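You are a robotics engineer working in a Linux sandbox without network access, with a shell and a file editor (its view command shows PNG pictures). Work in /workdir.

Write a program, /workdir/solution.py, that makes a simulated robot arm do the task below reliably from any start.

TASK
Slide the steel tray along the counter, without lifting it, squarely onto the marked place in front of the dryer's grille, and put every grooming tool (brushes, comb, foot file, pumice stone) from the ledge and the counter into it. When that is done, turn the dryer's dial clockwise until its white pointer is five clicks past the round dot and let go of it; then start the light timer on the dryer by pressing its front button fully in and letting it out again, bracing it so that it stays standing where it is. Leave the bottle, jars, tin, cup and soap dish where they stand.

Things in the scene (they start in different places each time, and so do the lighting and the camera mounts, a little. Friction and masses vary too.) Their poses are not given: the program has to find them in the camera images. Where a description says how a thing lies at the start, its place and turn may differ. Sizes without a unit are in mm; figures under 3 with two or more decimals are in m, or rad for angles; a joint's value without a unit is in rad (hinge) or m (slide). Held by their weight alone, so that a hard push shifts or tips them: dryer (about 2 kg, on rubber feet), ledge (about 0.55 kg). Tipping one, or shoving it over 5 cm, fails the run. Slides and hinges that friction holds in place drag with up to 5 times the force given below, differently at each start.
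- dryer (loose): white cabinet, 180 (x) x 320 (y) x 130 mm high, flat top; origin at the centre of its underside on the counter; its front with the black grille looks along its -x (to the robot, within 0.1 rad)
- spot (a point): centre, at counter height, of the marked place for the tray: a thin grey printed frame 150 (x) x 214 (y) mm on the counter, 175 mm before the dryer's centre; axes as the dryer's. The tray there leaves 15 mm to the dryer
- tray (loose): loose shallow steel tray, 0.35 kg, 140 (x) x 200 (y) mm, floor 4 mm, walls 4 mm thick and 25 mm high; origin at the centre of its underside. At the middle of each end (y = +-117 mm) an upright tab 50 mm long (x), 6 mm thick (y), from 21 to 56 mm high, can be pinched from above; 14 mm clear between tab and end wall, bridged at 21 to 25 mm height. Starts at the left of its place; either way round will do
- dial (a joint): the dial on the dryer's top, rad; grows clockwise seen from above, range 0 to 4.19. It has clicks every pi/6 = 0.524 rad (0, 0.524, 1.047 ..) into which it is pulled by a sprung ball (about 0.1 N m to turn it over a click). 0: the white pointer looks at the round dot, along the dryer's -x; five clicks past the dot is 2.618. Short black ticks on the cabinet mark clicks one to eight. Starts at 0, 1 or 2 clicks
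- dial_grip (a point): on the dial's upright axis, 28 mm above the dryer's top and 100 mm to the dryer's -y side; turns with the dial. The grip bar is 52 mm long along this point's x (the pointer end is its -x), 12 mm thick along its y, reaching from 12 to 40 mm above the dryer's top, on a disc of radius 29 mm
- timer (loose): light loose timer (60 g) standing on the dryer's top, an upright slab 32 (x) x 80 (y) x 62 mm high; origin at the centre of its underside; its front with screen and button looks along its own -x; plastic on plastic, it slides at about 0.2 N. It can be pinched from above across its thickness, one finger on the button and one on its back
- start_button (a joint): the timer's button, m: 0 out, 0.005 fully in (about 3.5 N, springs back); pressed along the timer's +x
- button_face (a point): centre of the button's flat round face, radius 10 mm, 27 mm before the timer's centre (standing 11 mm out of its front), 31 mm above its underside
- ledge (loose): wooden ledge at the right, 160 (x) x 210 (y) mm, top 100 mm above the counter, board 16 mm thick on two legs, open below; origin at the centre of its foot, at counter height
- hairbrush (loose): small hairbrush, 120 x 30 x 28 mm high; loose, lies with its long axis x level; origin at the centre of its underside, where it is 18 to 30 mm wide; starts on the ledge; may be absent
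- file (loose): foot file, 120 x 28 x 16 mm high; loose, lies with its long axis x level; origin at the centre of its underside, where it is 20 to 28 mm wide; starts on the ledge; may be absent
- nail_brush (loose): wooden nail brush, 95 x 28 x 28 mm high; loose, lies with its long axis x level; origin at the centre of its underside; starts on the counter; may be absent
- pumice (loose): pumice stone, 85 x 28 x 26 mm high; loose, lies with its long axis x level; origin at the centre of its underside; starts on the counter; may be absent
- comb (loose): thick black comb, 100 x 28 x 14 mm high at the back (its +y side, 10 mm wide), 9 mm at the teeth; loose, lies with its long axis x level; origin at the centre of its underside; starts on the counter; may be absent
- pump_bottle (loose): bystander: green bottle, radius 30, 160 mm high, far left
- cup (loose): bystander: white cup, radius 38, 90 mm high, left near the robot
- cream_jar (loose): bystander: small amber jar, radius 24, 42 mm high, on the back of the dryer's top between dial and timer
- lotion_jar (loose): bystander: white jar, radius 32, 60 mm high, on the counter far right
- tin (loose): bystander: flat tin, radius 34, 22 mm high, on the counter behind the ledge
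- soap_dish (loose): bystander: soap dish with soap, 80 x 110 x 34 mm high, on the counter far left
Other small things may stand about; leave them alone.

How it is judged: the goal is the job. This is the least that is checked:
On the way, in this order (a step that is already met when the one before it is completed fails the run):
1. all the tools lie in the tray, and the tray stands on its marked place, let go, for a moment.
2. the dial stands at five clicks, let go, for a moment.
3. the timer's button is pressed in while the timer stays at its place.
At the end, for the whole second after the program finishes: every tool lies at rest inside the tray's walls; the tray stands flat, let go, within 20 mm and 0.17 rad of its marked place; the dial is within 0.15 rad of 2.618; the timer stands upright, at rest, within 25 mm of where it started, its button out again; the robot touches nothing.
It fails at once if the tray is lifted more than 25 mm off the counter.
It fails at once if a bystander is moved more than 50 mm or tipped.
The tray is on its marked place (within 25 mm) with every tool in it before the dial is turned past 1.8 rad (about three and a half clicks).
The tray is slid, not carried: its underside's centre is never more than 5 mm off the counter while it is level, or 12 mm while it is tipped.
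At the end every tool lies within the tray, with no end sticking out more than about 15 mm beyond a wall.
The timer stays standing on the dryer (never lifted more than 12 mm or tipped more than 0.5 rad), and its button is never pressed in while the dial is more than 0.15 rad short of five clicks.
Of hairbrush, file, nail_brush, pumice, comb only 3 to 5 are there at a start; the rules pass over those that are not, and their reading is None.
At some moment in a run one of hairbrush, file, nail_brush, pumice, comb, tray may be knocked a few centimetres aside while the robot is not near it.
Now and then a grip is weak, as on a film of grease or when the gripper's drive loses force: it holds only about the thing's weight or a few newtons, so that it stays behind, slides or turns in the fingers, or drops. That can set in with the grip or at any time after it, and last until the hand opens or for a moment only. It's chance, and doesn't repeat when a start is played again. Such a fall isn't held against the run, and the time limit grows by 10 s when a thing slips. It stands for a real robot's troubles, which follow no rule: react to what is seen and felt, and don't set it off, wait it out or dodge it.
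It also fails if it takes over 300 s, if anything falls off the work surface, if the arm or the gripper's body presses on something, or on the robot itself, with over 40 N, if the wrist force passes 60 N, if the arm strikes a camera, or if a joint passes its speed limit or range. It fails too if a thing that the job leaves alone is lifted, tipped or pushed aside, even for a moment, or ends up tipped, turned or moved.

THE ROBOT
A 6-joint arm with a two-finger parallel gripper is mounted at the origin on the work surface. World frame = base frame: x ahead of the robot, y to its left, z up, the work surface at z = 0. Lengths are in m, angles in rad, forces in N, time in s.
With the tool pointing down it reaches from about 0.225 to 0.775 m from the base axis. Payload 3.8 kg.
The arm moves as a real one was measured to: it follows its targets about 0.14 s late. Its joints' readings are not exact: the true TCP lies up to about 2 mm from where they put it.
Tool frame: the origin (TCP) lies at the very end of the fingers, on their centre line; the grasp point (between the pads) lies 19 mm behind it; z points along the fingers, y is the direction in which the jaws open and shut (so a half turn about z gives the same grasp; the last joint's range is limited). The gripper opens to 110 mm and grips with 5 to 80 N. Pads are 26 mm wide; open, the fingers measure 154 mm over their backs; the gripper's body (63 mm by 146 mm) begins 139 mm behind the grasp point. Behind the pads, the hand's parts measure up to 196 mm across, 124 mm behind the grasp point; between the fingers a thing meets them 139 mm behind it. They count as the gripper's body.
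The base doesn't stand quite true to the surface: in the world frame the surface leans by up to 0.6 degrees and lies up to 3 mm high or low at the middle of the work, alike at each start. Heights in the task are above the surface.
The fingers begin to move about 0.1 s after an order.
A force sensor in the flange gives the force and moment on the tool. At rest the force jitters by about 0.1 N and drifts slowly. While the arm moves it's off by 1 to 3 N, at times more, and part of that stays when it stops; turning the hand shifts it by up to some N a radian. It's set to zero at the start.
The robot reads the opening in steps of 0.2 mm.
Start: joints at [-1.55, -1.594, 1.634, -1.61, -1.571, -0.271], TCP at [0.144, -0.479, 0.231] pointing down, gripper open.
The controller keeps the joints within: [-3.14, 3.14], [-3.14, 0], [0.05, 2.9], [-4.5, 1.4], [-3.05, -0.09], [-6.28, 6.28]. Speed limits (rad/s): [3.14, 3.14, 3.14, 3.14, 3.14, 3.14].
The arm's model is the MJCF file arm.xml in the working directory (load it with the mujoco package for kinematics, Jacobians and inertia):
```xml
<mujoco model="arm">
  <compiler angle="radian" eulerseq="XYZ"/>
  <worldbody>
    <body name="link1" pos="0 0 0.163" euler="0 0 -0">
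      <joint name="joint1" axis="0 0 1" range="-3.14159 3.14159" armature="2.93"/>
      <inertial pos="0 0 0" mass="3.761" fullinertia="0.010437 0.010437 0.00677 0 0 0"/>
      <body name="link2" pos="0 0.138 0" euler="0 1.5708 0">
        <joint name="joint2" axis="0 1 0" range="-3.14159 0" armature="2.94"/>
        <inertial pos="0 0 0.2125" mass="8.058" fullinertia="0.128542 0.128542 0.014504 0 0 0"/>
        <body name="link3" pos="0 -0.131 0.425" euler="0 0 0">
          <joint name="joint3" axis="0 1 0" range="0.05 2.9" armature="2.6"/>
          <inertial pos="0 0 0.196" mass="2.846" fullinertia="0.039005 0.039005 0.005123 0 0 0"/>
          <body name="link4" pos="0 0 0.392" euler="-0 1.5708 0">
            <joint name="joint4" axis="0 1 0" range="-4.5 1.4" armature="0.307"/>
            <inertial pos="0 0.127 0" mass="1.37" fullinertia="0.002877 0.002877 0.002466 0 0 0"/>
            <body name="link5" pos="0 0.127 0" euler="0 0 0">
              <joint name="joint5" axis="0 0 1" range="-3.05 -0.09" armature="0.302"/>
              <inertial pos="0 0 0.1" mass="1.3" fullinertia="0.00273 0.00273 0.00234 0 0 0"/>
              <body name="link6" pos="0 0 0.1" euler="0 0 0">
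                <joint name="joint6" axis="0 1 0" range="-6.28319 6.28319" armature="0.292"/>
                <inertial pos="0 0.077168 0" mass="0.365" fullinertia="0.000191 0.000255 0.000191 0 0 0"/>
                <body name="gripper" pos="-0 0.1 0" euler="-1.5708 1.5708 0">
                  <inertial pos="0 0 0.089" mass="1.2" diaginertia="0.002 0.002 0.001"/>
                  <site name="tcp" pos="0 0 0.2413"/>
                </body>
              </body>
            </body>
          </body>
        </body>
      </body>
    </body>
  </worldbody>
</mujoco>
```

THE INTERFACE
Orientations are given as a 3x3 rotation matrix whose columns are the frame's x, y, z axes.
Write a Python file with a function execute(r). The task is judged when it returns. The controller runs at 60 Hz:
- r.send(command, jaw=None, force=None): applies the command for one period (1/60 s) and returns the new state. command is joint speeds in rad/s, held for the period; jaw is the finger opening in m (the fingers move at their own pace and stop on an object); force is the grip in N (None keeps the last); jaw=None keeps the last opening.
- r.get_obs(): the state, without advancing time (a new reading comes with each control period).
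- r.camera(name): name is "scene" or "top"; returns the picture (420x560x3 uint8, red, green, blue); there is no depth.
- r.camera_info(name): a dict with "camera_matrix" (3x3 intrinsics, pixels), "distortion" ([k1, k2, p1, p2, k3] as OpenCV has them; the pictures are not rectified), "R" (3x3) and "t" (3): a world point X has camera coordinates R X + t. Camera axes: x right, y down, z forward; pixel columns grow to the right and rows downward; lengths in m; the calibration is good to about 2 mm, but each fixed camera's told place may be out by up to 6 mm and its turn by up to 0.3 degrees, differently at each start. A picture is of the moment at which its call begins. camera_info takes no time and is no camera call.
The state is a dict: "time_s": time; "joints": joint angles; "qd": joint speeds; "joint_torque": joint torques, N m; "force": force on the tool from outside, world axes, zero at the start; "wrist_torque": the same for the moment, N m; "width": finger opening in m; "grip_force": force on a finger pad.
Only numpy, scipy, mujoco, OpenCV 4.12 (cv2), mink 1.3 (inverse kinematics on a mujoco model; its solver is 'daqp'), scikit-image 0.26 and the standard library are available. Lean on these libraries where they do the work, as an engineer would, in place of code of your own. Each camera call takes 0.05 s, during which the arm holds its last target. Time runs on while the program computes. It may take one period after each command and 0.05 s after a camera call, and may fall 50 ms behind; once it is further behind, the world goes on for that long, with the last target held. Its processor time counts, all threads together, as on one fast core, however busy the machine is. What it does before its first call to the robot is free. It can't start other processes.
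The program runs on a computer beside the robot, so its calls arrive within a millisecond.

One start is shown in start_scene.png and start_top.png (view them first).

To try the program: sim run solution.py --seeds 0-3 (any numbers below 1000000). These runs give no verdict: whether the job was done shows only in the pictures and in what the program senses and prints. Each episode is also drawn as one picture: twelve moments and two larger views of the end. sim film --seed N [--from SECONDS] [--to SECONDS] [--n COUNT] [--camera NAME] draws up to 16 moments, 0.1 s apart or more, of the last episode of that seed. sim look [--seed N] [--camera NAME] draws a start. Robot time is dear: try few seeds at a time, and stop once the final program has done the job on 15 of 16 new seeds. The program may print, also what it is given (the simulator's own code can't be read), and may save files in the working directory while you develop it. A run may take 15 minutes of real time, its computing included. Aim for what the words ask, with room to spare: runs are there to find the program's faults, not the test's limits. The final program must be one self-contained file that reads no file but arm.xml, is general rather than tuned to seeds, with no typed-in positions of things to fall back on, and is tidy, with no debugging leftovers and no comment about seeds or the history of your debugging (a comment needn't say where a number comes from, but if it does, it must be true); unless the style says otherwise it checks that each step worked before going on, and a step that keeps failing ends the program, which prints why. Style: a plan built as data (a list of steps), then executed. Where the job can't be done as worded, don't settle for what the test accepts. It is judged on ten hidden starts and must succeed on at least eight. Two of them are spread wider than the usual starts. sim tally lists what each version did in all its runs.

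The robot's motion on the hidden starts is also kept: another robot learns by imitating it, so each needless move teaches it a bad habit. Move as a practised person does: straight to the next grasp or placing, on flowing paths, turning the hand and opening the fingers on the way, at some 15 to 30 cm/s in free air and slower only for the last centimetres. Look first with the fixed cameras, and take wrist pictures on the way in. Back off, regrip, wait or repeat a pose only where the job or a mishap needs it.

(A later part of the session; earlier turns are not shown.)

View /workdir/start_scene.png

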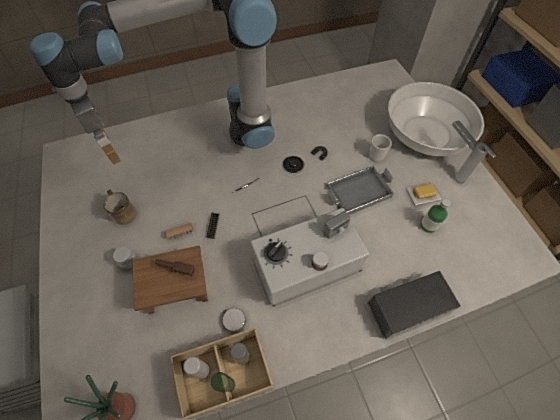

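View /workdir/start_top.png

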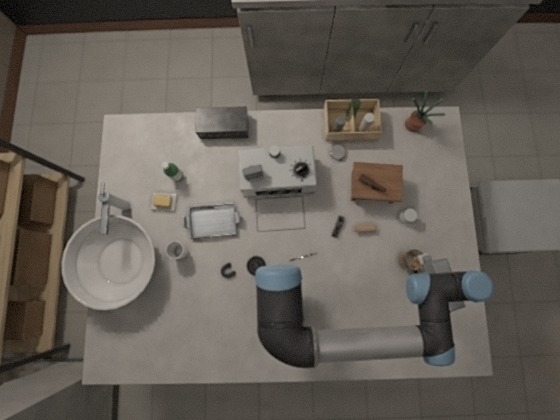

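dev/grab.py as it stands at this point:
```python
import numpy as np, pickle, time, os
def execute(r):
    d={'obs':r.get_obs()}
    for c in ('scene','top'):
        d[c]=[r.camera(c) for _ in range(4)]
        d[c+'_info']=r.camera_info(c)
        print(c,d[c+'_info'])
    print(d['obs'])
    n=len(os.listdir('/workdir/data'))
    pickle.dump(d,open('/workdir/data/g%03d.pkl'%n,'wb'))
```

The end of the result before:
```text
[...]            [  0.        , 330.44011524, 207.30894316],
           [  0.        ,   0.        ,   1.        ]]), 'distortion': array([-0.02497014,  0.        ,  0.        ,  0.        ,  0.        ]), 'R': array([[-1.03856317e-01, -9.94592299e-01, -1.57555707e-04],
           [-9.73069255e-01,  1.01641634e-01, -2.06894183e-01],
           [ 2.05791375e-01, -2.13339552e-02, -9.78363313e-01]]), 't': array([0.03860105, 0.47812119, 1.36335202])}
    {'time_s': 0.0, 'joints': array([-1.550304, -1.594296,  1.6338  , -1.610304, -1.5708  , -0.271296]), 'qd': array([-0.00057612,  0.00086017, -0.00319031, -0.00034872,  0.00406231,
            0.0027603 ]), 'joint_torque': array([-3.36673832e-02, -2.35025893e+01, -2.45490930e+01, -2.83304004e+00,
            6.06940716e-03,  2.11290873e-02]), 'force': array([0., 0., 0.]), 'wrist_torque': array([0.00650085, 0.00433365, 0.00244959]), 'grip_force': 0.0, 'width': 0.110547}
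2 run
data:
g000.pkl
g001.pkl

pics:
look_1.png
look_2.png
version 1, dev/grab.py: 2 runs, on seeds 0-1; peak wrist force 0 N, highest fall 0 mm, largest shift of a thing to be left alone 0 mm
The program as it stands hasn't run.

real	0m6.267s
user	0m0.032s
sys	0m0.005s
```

```bash
cd /workdir; cat > dev/common.py <<'E'
import numpy as np, pickle, cv2
def load(n): return pickle.load(open('/workdir/data/g%03d.pkl'%n,'rb'))
def proj(info,X):
    X=np.asarray(X,float); c=X@info['R'].T+info['t']; x=c[...,:2]/c[...,2:]
    r2=(x**2).sum(-1,keepdims=True); x=x*(1+info['distortion'][0]*r2)
    K=info['camera_matrix']; return x*K[0,0]+K[:2,2]
def ortho(img,info,z,xr=(0.15,0.85),yr=(-0.55,0.55),s=0.001):
    xs=np.arange(xr[1],xr[0],-s); ys=np.arange(yr[1],yr[0],-s)
    X,Y=np.meshgrid(xs,ys,indexing='ij'); uv=proj(info,np.stack([X,Y,X*0+z],-1)).astype(np.float32)
    return cv2.remap(img,uv[...,0],uv[...,1],cv2.INTER_CUBIC)
def save(p,im): cv2.imwrite(p,np.clip(im,0,255).astype(np.uint8)[...,::-1])
E
cd dev; python -c "
from common import *
d=load(0)
for c in ('scene','top'):
  a=np.array(d[c],np.float32); print(a.std(0,ddof=1).mean())
save('/tmp/a.png',np.vstack([ortho(np.mean(d[c],0).astype(np.float32),d[c+'_info'],0)*1.3 for c in ('scene','top')]))
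d=load(1)
save('/tmp/b.png',np.vstack([ortho(np.mean(d[c],0).astype(np.float32),d[c+'_info'],0)*1.3 for c in ('scene','top')]))
"
```

View /tmp/a.png

View /tmp/b.png

```text
2.2423444
1.9139454
```

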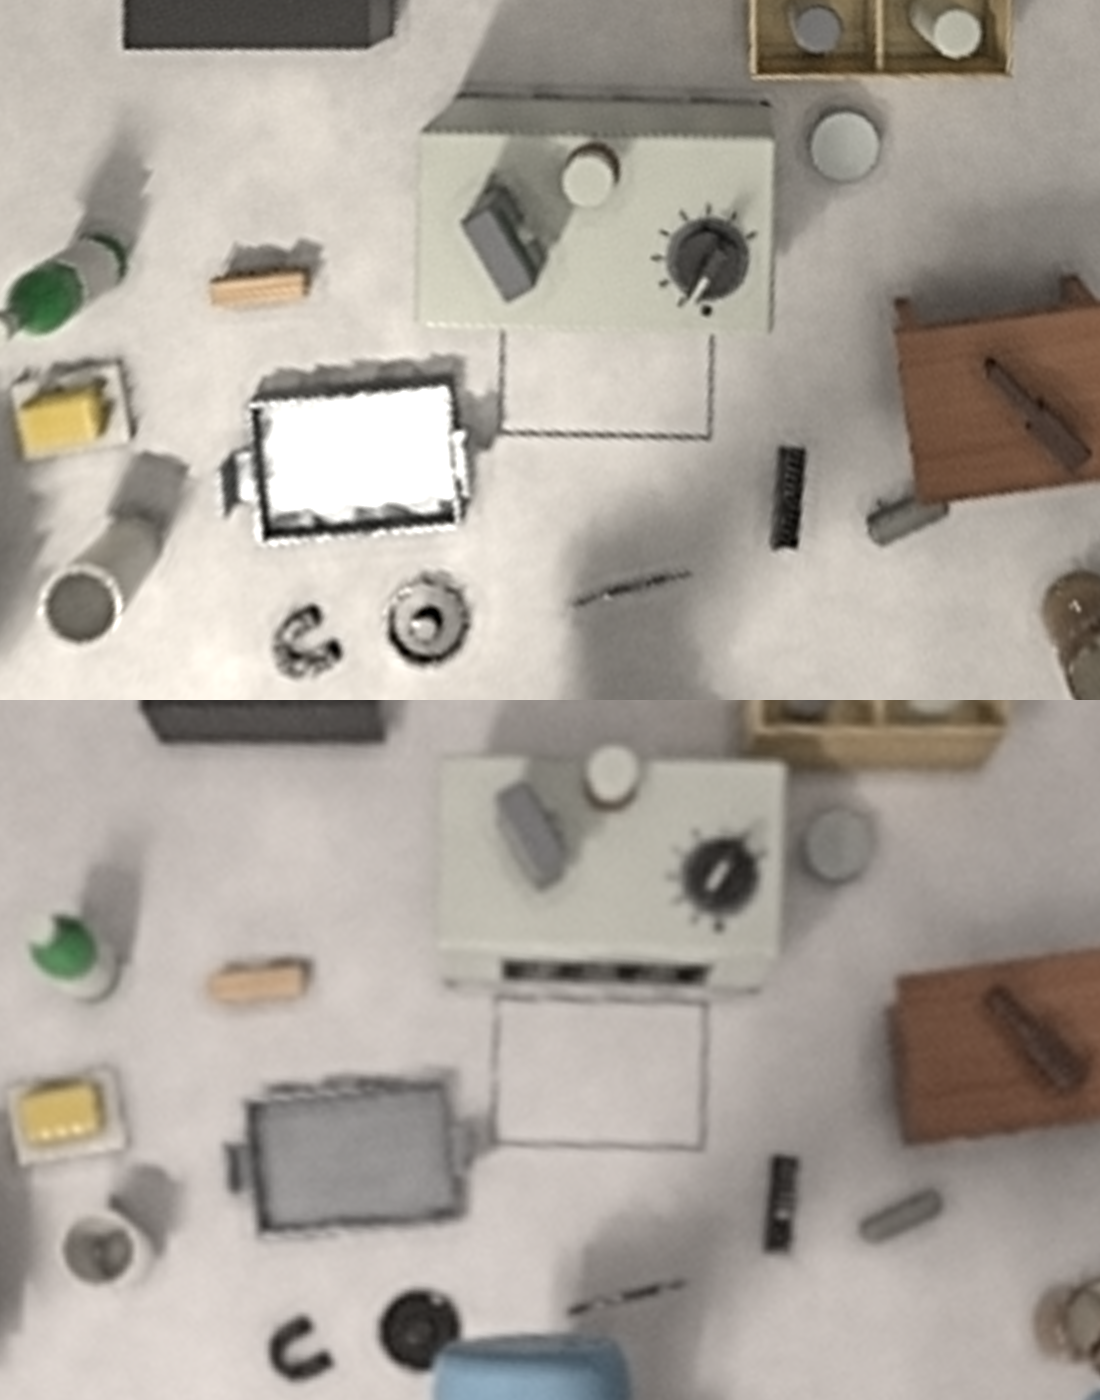

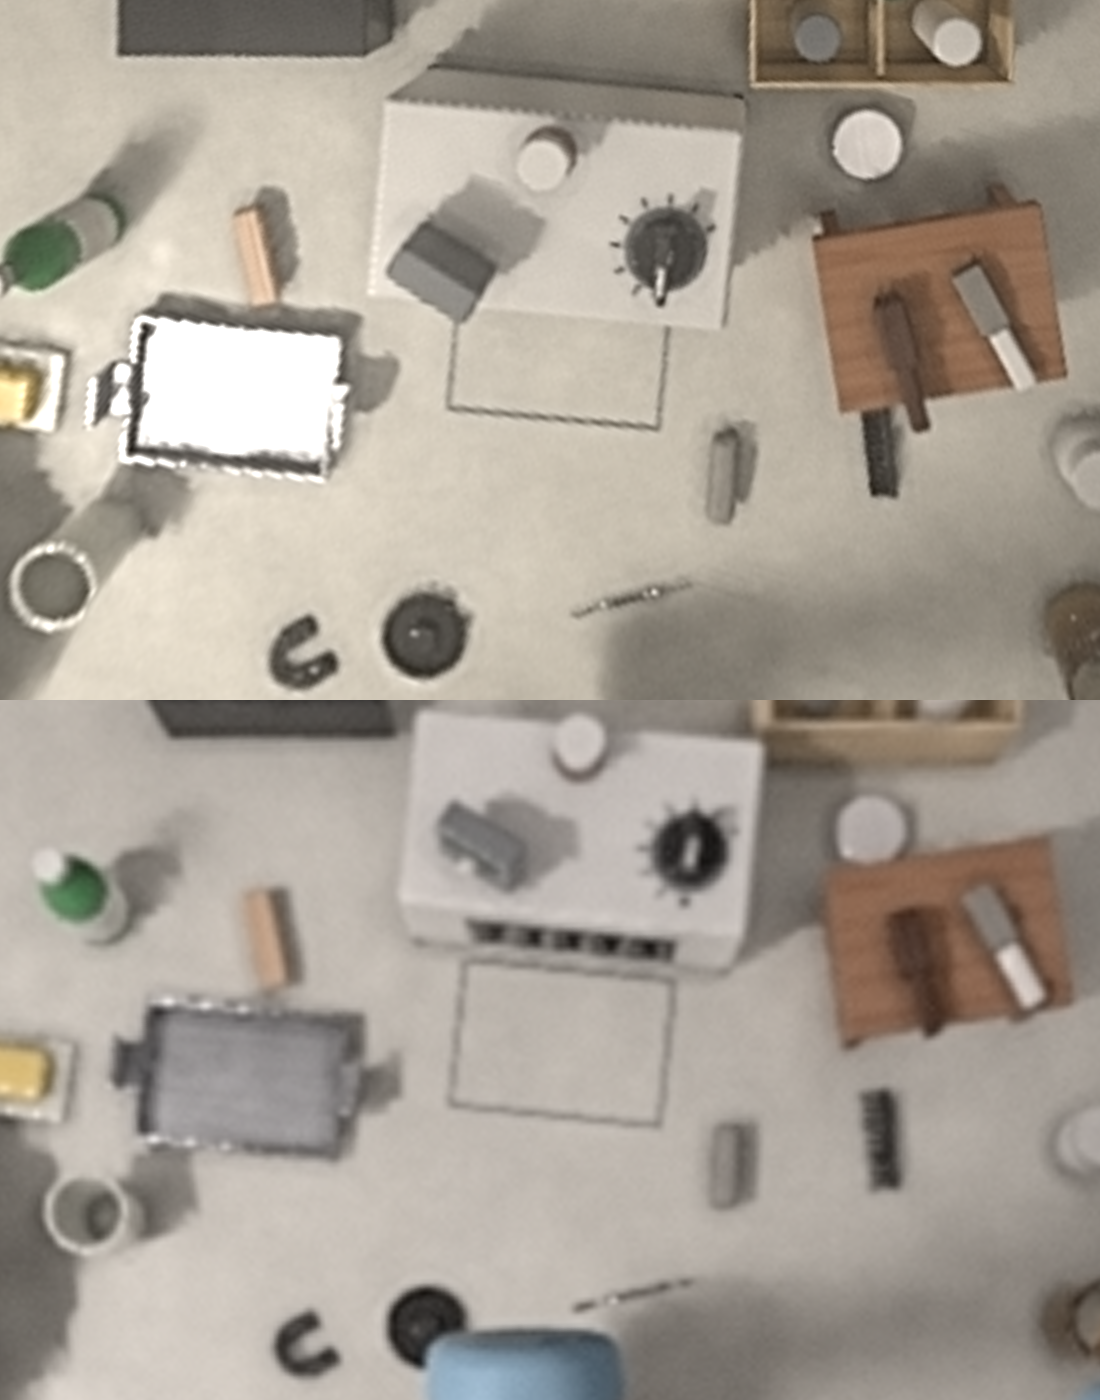

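```bash
cd /workdir; sed -i '/print/d' dev/grab.py; for s in 2-7 8-13 14-19; do sim run dev/grab.py --seeds $s | grep -c ran; done; ls data; cd dev; python -c "
from common import *
for c in ('top','scene'):
 for k in range(2):
  ims=[]
  for n in range(k*10,k*10+10):
    d=load(n); im=ortho(np.mean(d[c],0).astype(np.float32),d[c+'_info'],0,(0.15,0.9),(-0.65,0.6),0.0018)*1.3
    cv2.putText(im,str(n),(5,25),0,0.9,(255,0,0),2); ims.append(im)
  ims+=[ims[0]*0]*2
  save('/tmp/%s%d.png'%(c,k),np.vstack([np.hstack(ims[i:i+3]) for i in range(0,12,3)]))
"
```

View /tmp/top0.png

View /tmp/top1.png

View /tmp/scene0.png

View /tmp/scene1.png

```text
6
6
6
g000.pkl
g001.pkl
g002.pkl
g003.pkl
g004.pkl
g005.pkl
g006.pkl
g007.pkl
g008.pkl
g009.pkl
g010.pkl
g011.pkl
g012.pkl
g013.pkl
g014.pkl
g015.pkl
g016.pkl
g017.pkl
g018.pkl
g019.pkl
```

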